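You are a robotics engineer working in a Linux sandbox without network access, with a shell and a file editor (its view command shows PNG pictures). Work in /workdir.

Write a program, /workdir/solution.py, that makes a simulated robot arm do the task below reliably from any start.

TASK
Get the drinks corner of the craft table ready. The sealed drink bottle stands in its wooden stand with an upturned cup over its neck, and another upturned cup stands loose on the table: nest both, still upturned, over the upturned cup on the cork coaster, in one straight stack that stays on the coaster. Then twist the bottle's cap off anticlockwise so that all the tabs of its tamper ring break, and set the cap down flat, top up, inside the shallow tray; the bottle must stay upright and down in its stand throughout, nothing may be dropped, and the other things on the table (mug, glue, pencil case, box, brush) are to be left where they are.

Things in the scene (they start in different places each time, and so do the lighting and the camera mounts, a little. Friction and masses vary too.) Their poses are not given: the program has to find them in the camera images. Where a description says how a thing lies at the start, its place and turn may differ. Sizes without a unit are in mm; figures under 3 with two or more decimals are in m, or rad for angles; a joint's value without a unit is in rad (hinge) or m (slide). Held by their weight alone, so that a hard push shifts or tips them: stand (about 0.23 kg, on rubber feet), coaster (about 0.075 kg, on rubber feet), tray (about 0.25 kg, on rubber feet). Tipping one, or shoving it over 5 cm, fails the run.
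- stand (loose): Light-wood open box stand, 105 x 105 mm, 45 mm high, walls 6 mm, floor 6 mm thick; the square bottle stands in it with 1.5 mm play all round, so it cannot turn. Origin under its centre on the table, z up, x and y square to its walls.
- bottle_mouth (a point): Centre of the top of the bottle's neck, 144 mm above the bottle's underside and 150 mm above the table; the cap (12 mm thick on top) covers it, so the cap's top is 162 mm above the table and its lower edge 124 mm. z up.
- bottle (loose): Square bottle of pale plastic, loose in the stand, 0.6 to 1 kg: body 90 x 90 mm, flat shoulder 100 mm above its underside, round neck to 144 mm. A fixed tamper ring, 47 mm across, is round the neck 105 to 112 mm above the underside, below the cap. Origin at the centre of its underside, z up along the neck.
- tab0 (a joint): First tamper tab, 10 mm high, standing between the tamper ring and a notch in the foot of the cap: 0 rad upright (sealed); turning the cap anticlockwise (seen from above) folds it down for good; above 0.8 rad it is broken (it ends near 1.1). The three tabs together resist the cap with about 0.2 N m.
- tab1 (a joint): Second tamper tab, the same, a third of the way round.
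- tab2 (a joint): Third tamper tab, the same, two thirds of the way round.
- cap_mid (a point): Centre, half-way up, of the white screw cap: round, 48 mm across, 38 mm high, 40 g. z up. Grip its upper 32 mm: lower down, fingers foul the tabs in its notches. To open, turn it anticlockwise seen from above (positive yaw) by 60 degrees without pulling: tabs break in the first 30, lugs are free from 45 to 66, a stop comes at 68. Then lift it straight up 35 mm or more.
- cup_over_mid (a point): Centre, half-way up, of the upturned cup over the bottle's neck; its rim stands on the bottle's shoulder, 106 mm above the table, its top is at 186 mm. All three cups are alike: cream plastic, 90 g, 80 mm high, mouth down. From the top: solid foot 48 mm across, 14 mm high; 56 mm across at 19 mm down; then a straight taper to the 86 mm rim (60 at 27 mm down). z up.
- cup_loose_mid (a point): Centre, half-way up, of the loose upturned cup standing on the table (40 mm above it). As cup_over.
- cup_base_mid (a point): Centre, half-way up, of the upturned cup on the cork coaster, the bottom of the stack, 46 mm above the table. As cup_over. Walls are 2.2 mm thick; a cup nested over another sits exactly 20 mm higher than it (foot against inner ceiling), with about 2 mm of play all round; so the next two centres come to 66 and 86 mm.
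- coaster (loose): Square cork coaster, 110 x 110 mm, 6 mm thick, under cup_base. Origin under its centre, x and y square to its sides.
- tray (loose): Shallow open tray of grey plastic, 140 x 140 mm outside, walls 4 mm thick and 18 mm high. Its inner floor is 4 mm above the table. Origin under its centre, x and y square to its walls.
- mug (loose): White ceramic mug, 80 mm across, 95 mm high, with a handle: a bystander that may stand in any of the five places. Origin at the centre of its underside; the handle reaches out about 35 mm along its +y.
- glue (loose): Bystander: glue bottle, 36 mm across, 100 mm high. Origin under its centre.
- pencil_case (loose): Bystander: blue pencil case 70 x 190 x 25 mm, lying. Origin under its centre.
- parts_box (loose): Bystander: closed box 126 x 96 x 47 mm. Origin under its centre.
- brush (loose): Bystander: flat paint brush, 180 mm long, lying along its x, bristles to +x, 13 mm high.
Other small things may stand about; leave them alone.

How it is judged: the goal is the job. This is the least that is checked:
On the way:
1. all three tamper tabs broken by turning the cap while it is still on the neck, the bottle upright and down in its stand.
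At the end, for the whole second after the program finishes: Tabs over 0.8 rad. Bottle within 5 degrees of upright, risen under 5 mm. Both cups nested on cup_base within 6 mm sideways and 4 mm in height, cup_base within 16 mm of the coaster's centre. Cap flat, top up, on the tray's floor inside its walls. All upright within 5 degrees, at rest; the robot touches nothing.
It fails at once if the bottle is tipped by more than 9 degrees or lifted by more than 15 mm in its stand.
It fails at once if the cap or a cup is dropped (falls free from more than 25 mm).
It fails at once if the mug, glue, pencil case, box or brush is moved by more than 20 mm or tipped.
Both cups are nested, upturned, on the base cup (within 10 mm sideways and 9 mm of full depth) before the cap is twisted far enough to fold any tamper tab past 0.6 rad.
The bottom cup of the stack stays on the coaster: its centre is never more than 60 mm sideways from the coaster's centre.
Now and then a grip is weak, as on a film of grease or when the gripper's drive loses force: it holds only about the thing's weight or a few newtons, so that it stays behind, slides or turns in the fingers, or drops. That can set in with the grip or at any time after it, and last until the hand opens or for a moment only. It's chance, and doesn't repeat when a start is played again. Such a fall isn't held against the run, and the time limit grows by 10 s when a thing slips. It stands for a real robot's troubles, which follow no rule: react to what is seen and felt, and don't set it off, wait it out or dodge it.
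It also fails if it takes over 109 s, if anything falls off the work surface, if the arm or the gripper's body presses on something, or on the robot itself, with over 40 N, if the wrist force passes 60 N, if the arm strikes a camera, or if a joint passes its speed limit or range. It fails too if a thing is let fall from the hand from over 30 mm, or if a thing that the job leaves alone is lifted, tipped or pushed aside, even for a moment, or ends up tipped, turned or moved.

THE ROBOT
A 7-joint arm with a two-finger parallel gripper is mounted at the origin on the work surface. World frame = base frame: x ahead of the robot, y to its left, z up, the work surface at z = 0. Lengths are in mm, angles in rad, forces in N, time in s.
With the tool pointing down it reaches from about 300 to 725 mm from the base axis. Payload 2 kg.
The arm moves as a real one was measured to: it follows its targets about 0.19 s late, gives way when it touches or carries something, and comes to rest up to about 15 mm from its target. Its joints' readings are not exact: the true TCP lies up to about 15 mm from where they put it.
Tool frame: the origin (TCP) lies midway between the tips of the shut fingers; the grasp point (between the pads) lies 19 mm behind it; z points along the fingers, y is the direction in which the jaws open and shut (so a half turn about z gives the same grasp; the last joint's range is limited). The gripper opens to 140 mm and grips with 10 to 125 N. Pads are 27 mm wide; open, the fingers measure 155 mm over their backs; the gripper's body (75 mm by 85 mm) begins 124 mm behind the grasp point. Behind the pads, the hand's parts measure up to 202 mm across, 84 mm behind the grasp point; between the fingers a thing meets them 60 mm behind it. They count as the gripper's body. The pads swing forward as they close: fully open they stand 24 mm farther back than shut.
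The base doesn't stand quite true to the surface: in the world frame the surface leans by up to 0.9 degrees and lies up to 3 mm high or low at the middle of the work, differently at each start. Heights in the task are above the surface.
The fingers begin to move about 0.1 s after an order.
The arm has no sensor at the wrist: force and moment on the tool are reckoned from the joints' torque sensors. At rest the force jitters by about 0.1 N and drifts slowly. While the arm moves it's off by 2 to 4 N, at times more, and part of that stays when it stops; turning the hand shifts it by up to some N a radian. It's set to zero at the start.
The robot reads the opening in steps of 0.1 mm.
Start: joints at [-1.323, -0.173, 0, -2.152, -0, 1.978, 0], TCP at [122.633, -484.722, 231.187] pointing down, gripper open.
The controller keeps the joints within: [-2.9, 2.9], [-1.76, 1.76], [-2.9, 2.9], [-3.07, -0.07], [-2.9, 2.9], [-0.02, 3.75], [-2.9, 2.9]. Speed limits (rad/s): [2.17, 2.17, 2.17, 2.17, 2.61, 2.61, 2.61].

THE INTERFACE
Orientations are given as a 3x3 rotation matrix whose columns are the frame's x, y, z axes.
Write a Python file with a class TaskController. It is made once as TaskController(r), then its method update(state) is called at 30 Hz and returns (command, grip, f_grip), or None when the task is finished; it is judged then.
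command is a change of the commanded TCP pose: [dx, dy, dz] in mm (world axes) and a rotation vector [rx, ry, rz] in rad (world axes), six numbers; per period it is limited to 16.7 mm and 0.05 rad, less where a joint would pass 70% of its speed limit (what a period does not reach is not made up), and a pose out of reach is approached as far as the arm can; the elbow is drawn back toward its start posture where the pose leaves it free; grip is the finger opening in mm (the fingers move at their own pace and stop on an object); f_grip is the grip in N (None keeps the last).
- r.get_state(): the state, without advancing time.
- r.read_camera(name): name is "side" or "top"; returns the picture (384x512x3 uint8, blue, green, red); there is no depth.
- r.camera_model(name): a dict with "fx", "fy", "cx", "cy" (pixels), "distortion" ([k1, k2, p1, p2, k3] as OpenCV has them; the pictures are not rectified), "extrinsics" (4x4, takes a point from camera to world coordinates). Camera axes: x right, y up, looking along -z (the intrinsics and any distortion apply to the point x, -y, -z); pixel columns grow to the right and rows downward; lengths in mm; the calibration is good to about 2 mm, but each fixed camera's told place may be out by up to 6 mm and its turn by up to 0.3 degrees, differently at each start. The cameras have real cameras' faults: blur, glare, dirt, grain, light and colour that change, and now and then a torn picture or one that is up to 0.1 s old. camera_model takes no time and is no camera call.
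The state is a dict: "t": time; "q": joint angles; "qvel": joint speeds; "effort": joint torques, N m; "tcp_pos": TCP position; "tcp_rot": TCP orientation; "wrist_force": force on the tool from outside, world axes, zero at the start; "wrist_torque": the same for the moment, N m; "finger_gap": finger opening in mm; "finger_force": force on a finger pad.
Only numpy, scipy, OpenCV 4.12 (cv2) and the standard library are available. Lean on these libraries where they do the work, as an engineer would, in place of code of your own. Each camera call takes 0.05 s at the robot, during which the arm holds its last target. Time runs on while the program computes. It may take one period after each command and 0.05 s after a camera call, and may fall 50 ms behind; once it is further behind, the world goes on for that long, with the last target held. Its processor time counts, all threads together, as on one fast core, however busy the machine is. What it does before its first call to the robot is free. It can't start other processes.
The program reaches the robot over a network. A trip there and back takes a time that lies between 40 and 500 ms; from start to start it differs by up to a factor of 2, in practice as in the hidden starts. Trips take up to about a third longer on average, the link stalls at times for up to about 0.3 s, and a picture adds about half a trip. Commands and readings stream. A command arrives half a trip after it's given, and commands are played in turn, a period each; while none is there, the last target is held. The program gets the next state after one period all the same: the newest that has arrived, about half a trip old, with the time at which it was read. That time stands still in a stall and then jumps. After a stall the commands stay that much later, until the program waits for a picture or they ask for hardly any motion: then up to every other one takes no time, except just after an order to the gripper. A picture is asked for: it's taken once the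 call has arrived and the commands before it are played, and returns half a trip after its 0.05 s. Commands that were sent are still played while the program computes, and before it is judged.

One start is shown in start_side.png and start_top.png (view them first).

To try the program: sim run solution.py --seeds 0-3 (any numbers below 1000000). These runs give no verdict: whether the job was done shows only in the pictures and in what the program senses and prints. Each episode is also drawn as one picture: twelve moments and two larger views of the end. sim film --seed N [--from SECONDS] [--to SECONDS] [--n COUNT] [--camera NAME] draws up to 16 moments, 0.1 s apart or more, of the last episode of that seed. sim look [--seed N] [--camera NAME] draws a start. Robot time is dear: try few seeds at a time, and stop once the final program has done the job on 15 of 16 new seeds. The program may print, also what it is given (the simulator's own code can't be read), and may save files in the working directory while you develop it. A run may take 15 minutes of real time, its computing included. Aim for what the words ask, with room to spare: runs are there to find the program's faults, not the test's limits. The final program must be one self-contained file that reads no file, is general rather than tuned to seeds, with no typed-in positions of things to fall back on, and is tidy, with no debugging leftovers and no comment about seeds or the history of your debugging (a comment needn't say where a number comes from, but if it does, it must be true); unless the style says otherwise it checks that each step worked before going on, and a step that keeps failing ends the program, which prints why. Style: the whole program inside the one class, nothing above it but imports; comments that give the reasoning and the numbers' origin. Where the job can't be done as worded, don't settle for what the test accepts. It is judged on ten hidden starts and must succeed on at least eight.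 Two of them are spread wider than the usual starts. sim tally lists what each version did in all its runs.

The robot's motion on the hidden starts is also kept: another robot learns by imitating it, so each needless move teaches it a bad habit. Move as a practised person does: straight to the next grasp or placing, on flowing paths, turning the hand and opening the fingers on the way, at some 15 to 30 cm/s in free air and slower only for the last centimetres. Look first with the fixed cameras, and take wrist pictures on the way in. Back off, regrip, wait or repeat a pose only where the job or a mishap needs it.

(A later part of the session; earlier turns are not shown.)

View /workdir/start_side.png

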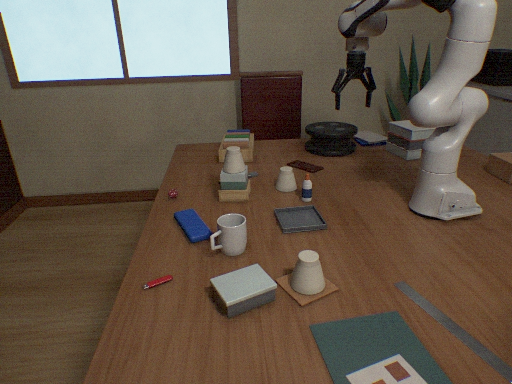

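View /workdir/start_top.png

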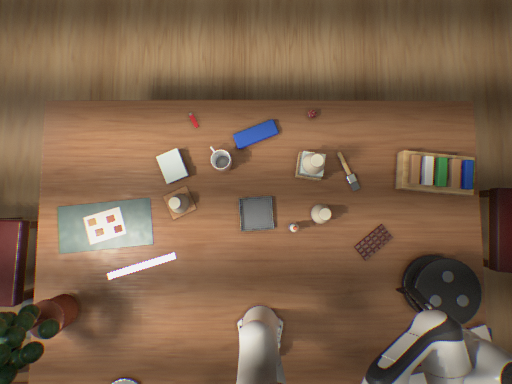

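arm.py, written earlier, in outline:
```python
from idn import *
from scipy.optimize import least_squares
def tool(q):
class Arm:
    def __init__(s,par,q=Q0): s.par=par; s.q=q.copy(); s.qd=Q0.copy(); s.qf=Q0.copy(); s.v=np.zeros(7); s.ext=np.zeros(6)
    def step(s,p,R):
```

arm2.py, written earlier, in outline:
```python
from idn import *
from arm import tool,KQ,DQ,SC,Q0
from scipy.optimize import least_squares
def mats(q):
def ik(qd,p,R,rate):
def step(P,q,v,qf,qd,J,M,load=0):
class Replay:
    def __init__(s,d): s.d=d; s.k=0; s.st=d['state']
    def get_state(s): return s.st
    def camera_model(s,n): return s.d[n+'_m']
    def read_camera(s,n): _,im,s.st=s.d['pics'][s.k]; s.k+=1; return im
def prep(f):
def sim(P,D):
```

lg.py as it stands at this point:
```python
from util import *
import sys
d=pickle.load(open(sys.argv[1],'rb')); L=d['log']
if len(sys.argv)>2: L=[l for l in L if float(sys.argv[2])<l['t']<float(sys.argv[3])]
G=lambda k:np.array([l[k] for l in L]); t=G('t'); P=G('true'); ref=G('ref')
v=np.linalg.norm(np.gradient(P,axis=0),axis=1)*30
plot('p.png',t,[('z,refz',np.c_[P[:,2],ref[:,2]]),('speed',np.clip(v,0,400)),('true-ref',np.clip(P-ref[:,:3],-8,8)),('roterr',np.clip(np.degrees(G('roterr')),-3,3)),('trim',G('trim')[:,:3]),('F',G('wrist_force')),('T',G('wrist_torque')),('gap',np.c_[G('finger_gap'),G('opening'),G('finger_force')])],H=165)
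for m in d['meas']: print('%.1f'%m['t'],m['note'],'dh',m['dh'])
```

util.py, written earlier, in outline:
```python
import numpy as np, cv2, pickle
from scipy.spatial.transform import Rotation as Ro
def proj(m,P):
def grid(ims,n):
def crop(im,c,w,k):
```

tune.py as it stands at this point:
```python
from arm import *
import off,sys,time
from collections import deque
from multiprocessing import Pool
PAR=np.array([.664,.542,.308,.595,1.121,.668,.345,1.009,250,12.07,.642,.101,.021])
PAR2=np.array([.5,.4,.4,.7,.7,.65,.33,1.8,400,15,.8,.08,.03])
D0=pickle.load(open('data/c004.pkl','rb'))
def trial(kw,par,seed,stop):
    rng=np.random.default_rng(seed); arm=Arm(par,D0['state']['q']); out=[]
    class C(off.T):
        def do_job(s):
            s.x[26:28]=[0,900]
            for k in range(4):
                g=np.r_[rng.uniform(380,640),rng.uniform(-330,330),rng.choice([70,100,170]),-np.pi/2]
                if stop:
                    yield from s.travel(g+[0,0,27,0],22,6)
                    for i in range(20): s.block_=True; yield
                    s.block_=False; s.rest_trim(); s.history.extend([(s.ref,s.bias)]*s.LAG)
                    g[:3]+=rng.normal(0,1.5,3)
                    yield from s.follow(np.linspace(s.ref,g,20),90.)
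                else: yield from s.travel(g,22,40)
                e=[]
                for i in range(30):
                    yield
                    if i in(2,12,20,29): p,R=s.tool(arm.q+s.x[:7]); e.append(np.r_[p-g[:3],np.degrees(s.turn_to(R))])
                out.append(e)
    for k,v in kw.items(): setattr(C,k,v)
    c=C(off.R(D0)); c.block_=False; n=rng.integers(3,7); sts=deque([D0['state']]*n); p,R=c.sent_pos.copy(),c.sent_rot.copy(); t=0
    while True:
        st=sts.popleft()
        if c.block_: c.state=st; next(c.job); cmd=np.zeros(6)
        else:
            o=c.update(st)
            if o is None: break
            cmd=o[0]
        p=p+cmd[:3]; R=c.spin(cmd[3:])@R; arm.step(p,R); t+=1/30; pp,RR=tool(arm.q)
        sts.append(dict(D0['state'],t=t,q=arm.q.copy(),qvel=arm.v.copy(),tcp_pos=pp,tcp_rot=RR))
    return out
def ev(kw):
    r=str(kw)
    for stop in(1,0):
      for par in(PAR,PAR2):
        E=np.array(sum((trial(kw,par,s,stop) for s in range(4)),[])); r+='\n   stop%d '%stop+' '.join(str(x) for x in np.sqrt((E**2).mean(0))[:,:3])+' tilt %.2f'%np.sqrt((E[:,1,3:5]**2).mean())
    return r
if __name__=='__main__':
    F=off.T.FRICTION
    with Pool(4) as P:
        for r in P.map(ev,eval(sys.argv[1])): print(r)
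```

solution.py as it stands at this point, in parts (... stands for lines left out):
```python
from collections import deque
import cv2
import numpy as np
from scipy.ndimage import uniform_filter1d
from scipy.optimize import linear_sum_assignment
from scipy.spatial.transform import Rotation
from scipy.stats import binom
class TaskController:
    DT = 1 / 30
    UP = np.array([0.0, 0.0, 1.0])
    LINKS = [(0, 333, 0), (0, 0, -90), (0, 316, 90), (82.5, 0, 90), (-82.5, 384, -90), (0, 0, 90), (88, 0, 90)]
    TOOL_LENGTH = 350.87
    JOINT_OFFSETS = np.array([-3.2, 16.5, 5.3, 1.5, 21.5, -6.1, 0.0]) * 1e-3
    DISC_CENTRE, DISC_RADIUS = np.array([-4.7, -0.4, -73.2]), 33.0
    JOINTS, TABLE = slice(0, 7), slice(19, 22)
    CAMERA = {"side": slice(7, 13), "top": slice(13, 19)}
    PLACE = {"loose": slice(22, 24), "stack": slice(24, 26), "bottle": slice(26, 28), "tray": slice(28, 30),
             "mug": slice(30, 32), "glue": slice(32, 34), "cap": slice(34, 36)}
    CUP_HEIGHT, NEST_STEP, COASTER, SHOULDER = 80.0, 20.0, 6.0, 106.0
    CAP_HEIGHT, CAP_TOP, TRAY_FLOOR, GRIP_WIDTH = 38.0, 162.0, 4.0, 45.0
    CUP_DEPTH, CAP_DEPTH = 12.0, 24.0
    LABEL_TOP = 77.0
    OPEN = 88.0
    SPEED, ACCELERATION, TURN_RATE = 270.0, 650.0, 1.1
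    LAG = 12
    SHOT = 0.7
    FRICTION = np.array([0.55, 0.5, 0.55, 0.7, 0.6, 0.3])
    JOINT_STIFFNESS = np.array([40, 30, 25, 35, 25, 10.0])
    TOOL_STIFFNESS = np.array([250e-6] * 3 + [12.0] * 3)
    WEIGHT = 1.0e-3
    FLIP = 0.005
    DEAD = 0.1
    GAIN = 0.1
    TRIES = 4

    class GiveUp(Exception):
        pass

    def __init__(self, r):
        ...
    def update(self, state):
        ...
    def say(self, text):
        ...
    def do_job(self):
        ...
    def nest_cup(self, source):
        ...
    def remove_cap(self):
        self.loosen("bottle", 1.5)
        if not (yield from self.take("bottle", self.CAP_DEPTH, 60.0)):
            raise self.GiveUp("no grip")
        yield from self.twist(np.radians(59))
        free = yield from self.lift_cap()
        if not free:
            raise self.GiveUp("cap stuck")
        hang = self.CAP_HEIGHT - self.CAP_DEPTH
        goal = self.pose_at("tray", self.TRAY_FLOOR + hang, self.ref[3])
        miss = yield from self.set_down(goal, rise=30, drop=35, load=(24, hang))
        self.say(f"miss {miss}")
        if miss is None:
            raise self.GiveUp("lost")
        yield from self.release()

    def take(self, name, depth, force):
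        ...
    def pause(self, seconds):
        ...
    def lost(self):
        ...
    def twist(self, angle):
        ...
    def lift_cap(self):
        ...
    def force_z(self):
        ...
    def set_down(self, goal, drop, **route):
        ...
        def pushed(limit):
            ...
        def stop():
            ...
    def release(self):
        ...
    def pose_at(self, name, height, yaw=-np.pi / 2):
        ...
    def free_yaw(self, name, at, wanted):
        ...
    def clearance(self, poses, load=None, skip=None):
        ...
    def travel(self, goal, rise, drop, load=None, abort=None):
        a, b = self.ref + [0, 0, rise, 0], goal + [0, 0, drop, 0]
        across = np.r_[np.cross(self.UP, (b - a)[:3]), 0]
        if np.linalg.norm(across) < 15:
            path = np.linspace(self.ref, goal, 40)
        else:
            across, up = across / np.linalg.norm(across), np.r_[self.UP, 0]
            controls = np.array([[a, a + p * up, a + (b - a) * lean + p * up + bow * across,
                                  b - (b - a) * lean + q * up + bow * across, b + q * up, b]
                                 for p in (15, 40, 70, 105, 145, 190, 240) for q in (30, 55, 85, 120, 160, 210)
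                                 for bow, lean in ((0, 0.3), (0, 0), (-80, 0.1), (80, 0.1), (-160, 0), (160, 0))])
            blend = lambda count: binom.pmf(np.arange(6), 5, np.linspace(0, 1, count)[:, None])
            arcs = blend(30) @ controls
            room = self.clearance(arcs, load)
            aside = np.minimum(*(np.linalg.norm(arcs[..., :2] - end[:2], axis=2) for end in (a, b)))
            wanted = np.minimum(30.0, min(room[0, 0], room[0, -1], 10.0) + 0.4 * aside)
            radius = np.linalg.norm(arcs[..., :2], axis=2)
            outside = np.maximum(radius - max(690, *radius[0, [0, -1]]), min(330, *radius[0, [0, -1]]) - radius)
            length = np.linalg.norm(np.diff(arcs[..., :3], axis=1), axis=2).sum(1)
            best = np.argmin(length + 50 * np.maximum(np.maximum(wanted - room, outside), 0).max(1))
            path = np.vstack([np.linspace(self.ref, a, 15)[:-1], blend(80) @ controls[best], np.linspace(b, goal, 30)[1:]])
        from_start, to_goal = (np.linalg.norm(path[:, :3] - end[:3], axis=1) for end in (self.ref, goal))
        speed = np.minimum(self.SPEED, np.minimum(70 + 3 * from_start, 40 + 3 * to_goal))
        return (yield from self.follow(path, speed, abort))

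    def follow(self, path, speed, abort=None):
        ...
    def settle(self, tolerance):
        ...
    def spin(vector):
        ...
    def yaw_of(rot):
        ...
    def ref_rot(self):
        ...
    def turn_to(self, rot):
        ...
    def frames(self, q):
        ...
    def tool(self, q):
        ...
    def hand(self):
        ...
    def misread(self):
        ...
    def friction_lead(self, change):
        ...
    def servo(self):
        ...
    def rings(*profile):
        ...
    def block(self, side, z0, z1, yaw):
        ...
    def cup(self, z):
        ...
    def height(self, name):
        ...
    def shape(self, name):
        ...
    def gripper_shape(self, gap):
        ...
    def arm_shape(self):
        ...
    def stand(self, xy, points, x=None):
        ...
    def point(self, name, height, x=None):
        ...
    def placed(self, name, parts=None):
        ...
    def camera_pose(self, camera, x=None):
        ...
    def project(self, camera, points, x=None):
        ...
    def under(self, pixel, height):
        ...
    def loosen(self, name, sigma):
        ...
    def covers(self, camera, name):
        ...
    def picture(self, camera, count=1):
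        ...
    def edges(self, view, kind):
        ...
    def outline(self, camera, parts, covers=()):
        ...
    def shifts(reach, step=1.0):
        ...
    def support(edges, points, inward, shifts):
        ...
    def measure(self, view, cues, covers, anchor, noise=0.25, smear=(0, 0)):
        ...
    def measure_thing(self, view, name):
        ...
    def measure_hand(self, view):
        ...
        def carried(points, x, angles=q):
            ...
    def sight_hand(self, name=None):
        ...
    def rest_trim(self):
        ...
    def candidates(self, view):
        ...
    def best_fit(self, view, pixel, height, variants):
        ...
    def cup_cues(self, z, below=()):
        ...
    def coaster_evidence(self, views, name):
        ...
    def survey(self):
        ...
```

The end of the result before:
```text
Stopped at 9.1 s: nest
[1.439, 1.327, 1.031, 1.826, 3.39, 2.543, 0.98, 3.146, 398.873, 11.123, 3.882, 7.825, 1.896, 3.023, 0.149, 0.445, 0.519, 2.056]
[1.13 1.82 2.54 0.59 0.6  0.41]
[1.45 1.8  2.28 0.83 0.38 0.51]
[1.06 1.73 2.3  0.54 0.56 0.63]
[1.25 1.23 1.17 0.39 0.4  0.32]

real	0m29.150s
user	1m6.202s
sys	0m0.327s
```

```bash
cd /workdir; python3 - <<'E'
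s=open('tune.py').read()
s=s.replace("from arm import *","from arm2 import *")
a=s.index("PAR=np.array([.664"); b=s.index("D0=")
s=s[:a]+'''PAR2=np.array([.5,.45,.4,.7,.7,.65,.33,1.6,400,15,1,37,2,1,.08,.2,.3,1]); PAR=np.load('par.npy')
class Arm:
    def __init__(s,par,q): s.P=par[None]; s.q=q.copy(); s.qd=q.copy(); s.qf=q[None].copy(); s.v=np.zeros(7)
    def step(s,p,R):
        s.qd=ik(s.qd,p,R,.025); q,v,s.qf=step(s.P,s.q[None],s.v[None],s.qf,s.qd,*mats(s.q)); s.q,s.v=q[0],v[0]
'''+s[b:]
s=s.replace("(2,12,20,29)","(6,12,20,29)").replace("g+[0,0,27,0],22,6","g+[0,0,28,0],22,6").replace("range(20): s.block_","range(24): s.block_")
open('tune.py','w').write(s)
E
time OMP_NUM_THREADS=1 python3 tune.py "[dict(FRICTION=F*0),{},dict(FRICTION=F*[0,1,1,0,1,1]),dict(FRICTION=F*[0,.6,.6,0,.6,.6]),dict(FRICTION=F*.6,FLIP=.015,GAIN=.06),dict(FRICTION=F*[0.3,1,1,0.5,1,1],FLIP=.015,GAIN=.06),dict(FRICTION=F*[0,.8,.8,0,.8,.8],FLIP=.015,GAIN=np.array([.08]*3+[.0]*3),SHOT=np.array([1,1,1,0,0,0])*.7,WEIGHT=1.6e-3),dict(FRICTION=F*0,GAIN=np.array([.12]*3+[.0]*3),SHOT=np.array([1,1,1,0,0,0])*.7,WEIGHT=1.6e-3)]"
```

```text
{'FRICTION': array([0., 0., 0., 0., 0., 0.])}
   stop1 [2.15 1.34 2.37] [2.01 1.28 1.64] [1.85 1.06 1.42] [1.48 0.77 1.12] tilt 0.36
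   stop1 [1.29 0.65 0.85] [1.37 0.57 0.61] [1.41 0.6  0.48] [1.35 0.65 0.63] tilt 0.33
   stop0 [2.83 1.62 2.52] [1.5  0.99 2.15] [1.04 1.06 1.75] [1.06 1.09 0.97] tilt 0.49
   stop0 [0.98 1.18 1.36] [0.87 0.84 1.34] [0.86 0.66 1.31] [0.9  0.63 1.08] tilt 0.41
{}
   stop1 [1.19 2.14 0.94] [0.98 1.45 0.91] [1.07 0.73 0.77] [0.97 0.56 0.75] tilt 0.23
   stop1 [0.63 1.63 0.64] [0.65 1.25 0.81] [0.63 0.74 0.86] [0.52 0.48 0.93] tilt 0.19
   stop0 [1.71 1.57 1.63] [1.09 1.34 1.77] [0.87 1.34 2.1 ] [0.93 0.75 1.68] tilt 0.36
   stop0 [0.94 1.09 2.32] [0.95 0.9  2.54] [0.89 0.8  2.04] [0.9  0.79 0.94] tilt 0.34
{'FRICTION': array([0.  , 0.5 , 0.55, 0.  , 0.6 , 0.3 ])}
   stop1 [1.11 0.72 0.9 ] [1.   0.68 0.8 ] [1.19 0.8  0.69] [1.16 0.77 0.79] tilt 0.23
   stop1 [0.59 0.45 0.53] [0.6  0.37 0.72] [0.63 0.42 0.74] [0.67 0.43 0.77] tilt 0.18
   stop0 [1.84 1.3  1.71] [1.3  1.15 1.81] [1.05 1.07 2.08] [1.02 0.98 1.78] tilt 0.43
   stop0 [0.8  0.72 2.23] [0.82 0.45 2.43] [0.79 0.44 1.98] [0.85 0.61 1.05] tilt 0.35
{'FRICTION': array([0.  , 0.3 , 0.33, 0.  , 0.36, 0.18])}
   stop1 [1.36 0.91 1.41] [1.47 0.85 0.8 ] [1.71 0.96 0.65] [1.42 0.83 0.71] tilt 0.23
   stop1 [1.04 0.54 0.35] [1.05 0.49 0.39] [1.09 0.6  0.38] [1.1  0.67 0.47] tilt 0.24
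   stop0 [2.14 1.42 1.16] [1.27 1.03 0.95] [0.97 1.05 1.2 ] [0.98 1.05 1.47] tilt 0.45
   stop0 [0.75 0.87 1.  ] [0.8  0.54 1.22] [0.78 0.43 1.26] [0.72 0.4  0.81] tilt 0.37
{'FRICTION': array([0.33, 0.3 , 0.33, 0.42, 0.36, 0.18]), 'FLIP': 0.015, 'GAIN': 0.06}
   stop1 [1.15 0.92 1.3 ] [1.26 0.75 0.96] [1.47 0.73 0.94] [1.39 0.71 0.9 ] tilt 0.22
   stop1 [0.78 0.53 0.78] [0.79 0.45 0.91] [0.82 0.48 0.95] [0.86 0.55 0.98] tilt 0.22
   stop0 [2.3  1.15 1.09] [1.53 0.88 0.95] [1.   1.01 1.08] [0.82 0.99 1.26] tilt 0.38
   stop0 [0.58 0.7  1.  ] [0.64 0.45 1.24] [0.7  0.39 1.4 ] [0.73 0.41 1.3 ] tilt 0.33
{'FRICTION': array([0.17, 0.5 , 0.55, 0.35, 0.6 , 0.3 ]), 'FLIP': 0.015, 'GAIN': 0.06}
   stop1 [0.85 0.68 1.33] [0.66 0.63 1.51] [0.75 0.48 1.48] [0.8  0.53 1.51] tilt 0.22
   stop1 [0.56 0.46 1.52] [0.56 0.39 1.69] [0.58 0.37 1.73] [0.59 0.38 1.73] tilt 0.18
   stop0 [1.67 1.02 1.44] [1.13 0.83 1.59] [0.8  0.91 1.79] [0.71 0.83 2.07] tilt 0.35
   stop0 [0.83 0.71 2.28] [0.85 0.45 2.51] [0.86 0.41 2.51] [0.87 0.44 2.11] tilt 0.31
{'FRICTION': array([0.  , 0.4 , 0.44, 0.  , 0.48, 0.24]), 'FLIP': 0.015, 'GAIN': array([0.08, 0.08, 0.08, 0.  , 0.  , 0.  ]), 'SHOT': array([0.7, 0.7, 0.7, 0. , 0. , 0. ]), 'WEIGHT': 0.0016}
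   stop1 [0.95 0.67 1.33] [1.13 0.69 1.06] [1.28 0.69 1.04] [1.11 0.64 1.03] tilt 0.56
   stop1 [0.78 0.5  0.94] [0.76 0.42 1.05] [0.73 0.41 1.07] [0.71 0.44 1.11] tilt 0.35
   stop0 [1.88 1.37 1.19] [1.43 1.01 0.97] [0.95 1.02 0.83] [0.72 1.   0.85] tilt 0.57
   stop0 [0.95 0.81 0.62] [0.91 0.52 0.82] [0.84 0.47 1.04] [0.82 0.46 0.96] tilt 0.34
{'FRICTION': array([0., 0., 0., 0., 0., 0.]), 'GAIN': array([0.12, 0.12, 0.12, 0.  , 0.  , 0.  ]), 'SHOT': array([0.7, 0.7, 0.7, 0. , 0. , 0. ]), 'WEIGHT': 0.0016}
   stop1 [1.78 0.88 2.66] [1.79 0.9  1.77] [1.8  0.88 1.65] [1.42 0.74 0.92] tilt 0.73
   stop1 [1.35 0.56 1.24] [1.32 0.49 0.97] [1.17 0.51 0.84] [1.02 0.51 0.71] tilt 0.49
   stop0 [2.6  1.62 3.4 ] [1.51 0.8  3.  ] [0.93 0.85 2.33] [0.79 0.92 1.2 ] tilt 0.68
   stop0 [1.06 1.   2.45] [0.91 0.62 2.34] [0.69 0.48 2.04] [0.57 0.48 1.45] tilt 0.43

real	0m46.959s
user	3m3.824s
sys	0m0.113s
```

```bash
cd /workdir; python3 - <<'E'
s=open('solution.py').read()
s=s.replace("FLIP = 0.005","FLIP = 0.008").replace("GAIN = 0.1","GAIN = np.array([0.08] * 3 + [0.04] * 3)").replace("SHOT = 0.7","SHOT = np.array([0.7] * 3 + [0.3] * 3)").replace("[0.55, 0.5, 0.55, 0.7, 0.6, 0.3]","[0, 0.45, 0.5, 0, 0.55, 0.25]").replace("WEIGHT = 1.0e-3","WEIGHT = 1.4e-3")
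s=s.replace("40 + 3 * to_goal))","22 + 2.6 * np.maximum(to_goal - 8, 0) if load else 40 + 3 * to_goal))")
open('solution.py','w').write(s)
t=s.replace('''        yield from self.twist(np.radians(59))
''','''        yield from self.twist(np.radians(22))
        z=self.ref.copy()
        f=yield from self.lift_cap(); self.say(f"free {f}")
        yield from self.follow(np.linspace(self.ref,z,5),60.)
        self.TURN_RATE=.5
        yield from self.twist(np.radians(58))
        yield from self.pause(.4)
        yield from self.twist(np.radians(-14))
''')
open('dev.py','w').write(t+open('devtail.py').read())
E
sim run dev.py --seeds 4;  python3 lg.py $(ls -t runs/*|head -1) | tail -9; cp p.png p0.png; python3 lg.py $(ls -t runs/*|head -1) 23 36 >/dev/null
```

View /workdir/p0.png

View /workdir/p.png

```text
seed 4: ran (36.39 s, 0.6 s of it while the program computed)
  peaks (forces smoothed over 0.04 s; joint_speed as a share of its limit): {'wrist_N': 6.72, 'joint_speed': 0.29}
  printed:
      7.1 s  gap 45.1 force 40.0 off [1.7 0.7 0. ]
     11.0 s  miss 1.727698875969395
     15.2 s  gap 45.2 force 40.6 off [ 1.1 -0.2 -1.2]
     18.4 s  miss -0.04902126697960796
     22.7 s  gap 45.0 force 59.2 off [ 0.3  0.4 -1.9]
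     24.4 s  free False
     33.0 s  miss -4.193642569167789
    log runs/52609_0.pkl
seed 4 drawn, picture: /workdir/pics/film_24_4.png
1 run
5.4 ('top', 'dark', 81, 0.72, array([-0.44, -0.75]), np.float64(0.9)) dh [ 0.13 -0.34  0.12]
5.6 ('side', 'hand', 412, 0.59, array([0.62, 0.5 ]), np.float64(1.5)) dh [-1.    0.8  -0.83]
5.6 ('side', 'cream', 103, 0.74, array([-0.12, -0.19]), np.float64(0.3)) dh [-0.05 -0.03 -0.05]
13.6 ('top', 'dark', 92, 0.7, array([0.25, 0.44]), np.float64(0.8)) dh [ 0.03 -0.35  0.29]
13.8 ('side', 'hand', 390, 0.49, array([0.12, 0.06]), np.float64(0.2)) dh [-0.08 -0.06 -0.04]
13.8 ('side', 'cream', 126, 0.44, array([-0.25,  0.25]), np.float64(0.8)) dh [-0.05 -0.04 -0.02]
20.9 ('top', 'dark', 89, 0.69, array([0.25, 0.  ]), np.float64(0.4)) dh [ 0.01 -0.04  0.05]
21.2 ('side', 'hand', 387, 0.51, array([0.19, 0.12]), np.float64(0.5)) dh [-0.11 -0.06 -0.1 ]
21.2 ('side', 'cream', 114, 0.5, array([-0.25,  0.25]), np.float64(0.6)) dh [-0.01 -0.01  0.01]
```

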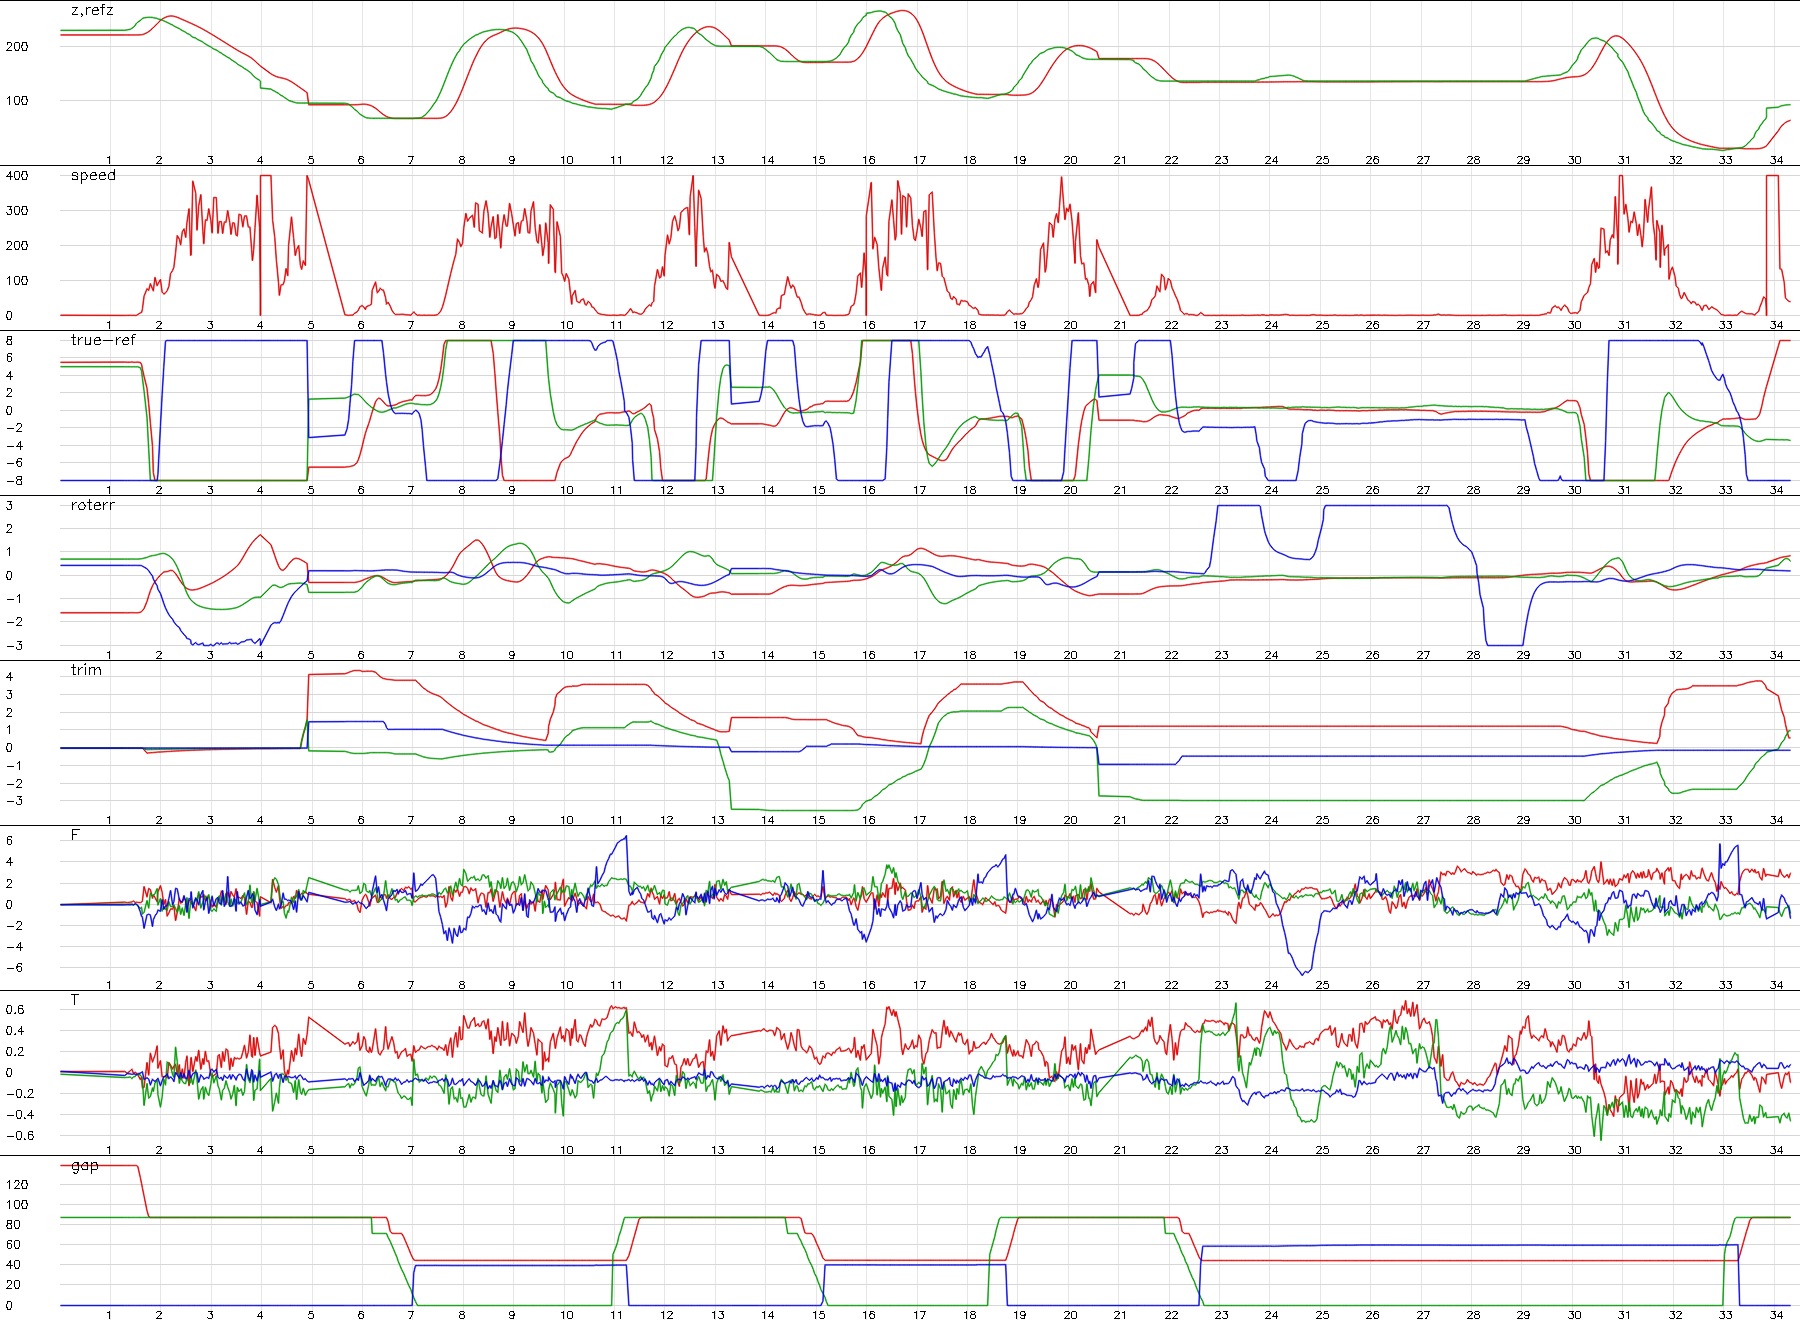

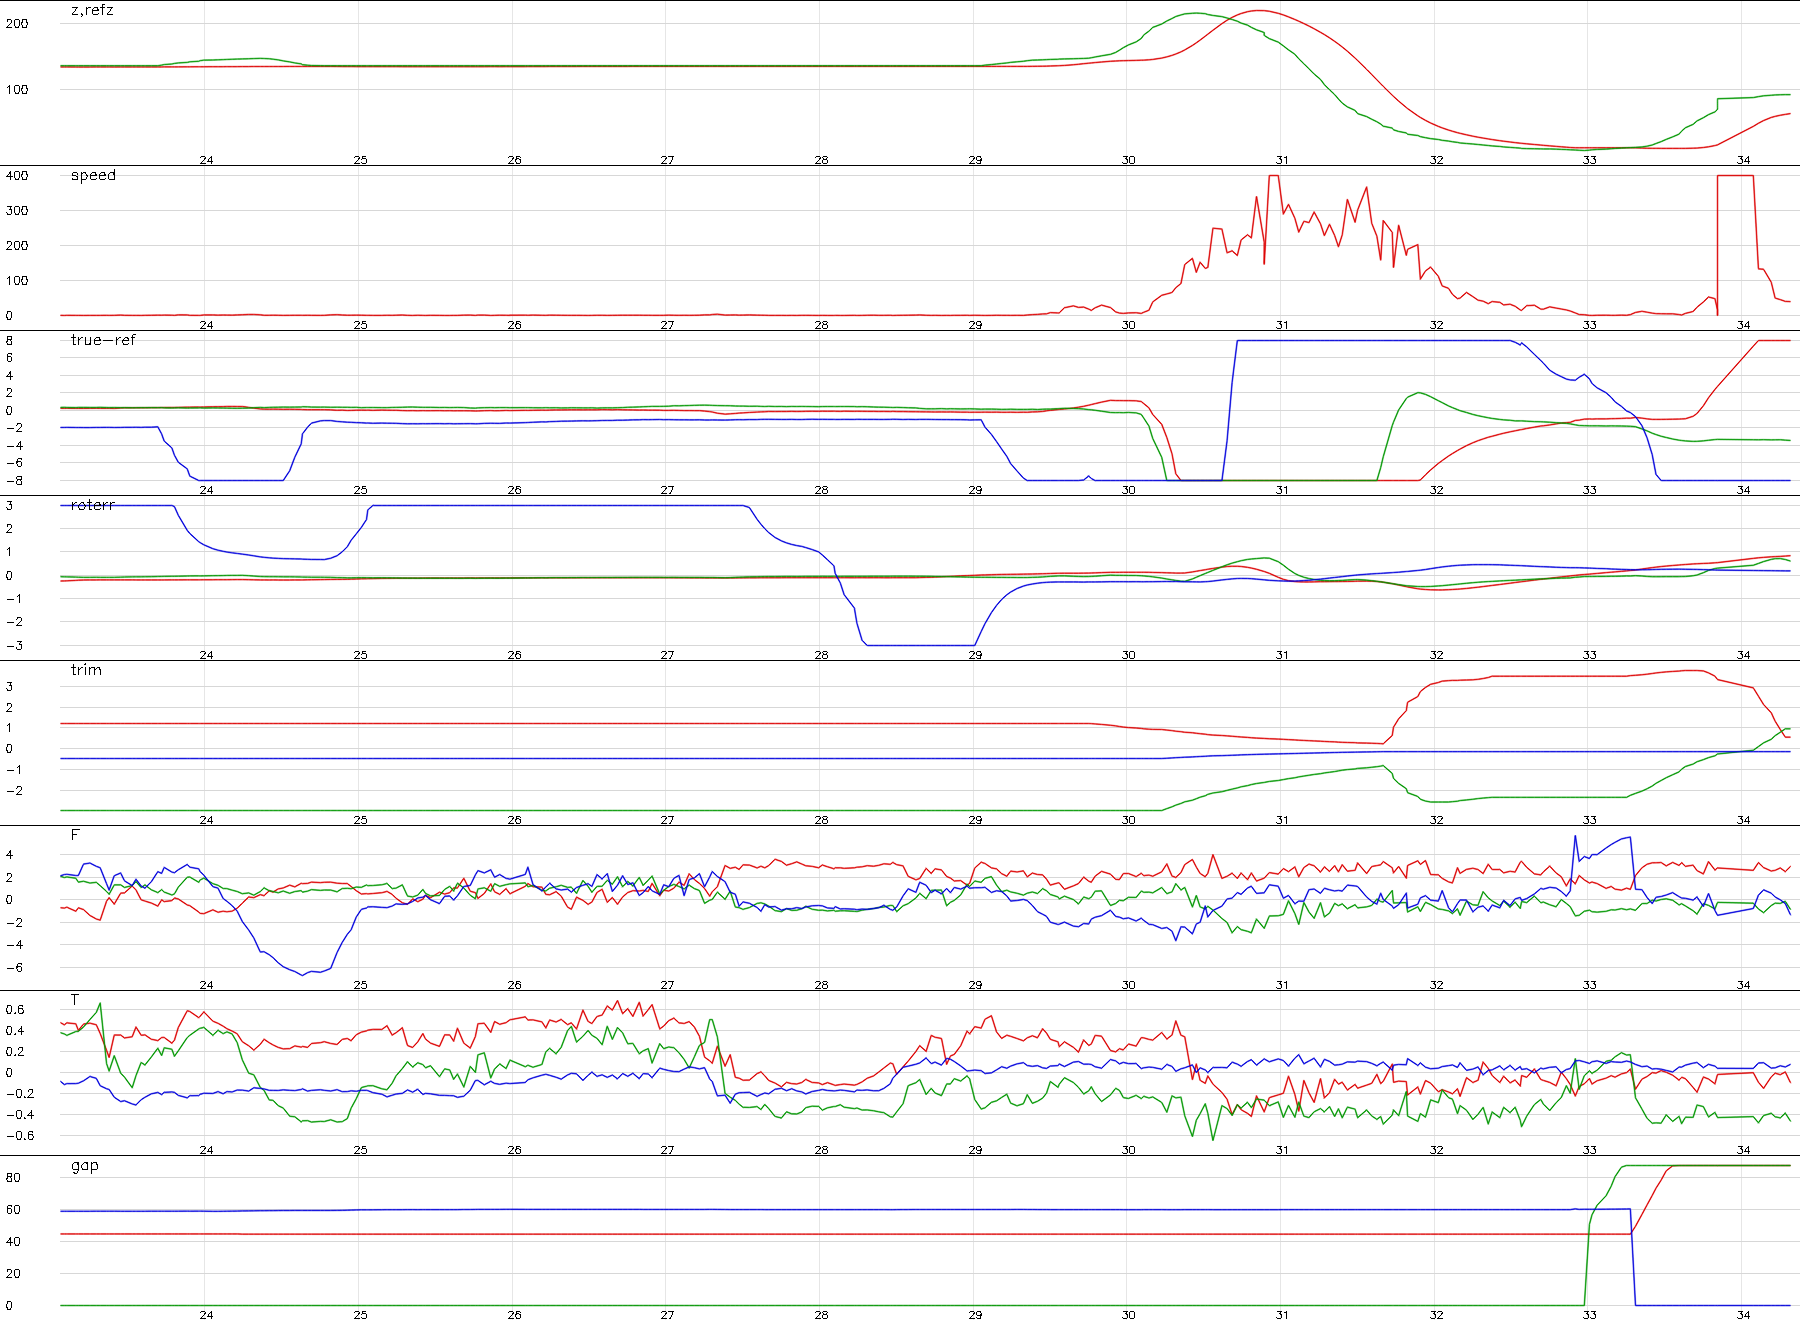

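```bash
cd /workdir; cat > ba.py <<'E'
from util import *
import sys
ims=[]
for f in sys.argv[1:]:
    d=pickle.load(open(f,'rb')); x=d['x']
    for n,k in(('side',0),('top',1)):
        first=[p[1] for p in d['pics'] if p[0]==n][0]
        for P,w in(([*x[26:28],70],80 if k==0 else 55),([*x[24:26],50],60 if k==0 else 45)):
            for im in(first,d['end'][k]): ims.append(crop(im,proj(d[n+'_m'],P)[0],w,236/w)[0])
cv2.imwrite('m.png',grid(ims,8))
E
python3 ba.py runs/52609_0.pkl runs/54614_1.pkl runs/46776_0.pkl runs/45308_0.pkl
```

View /workdir/m.png

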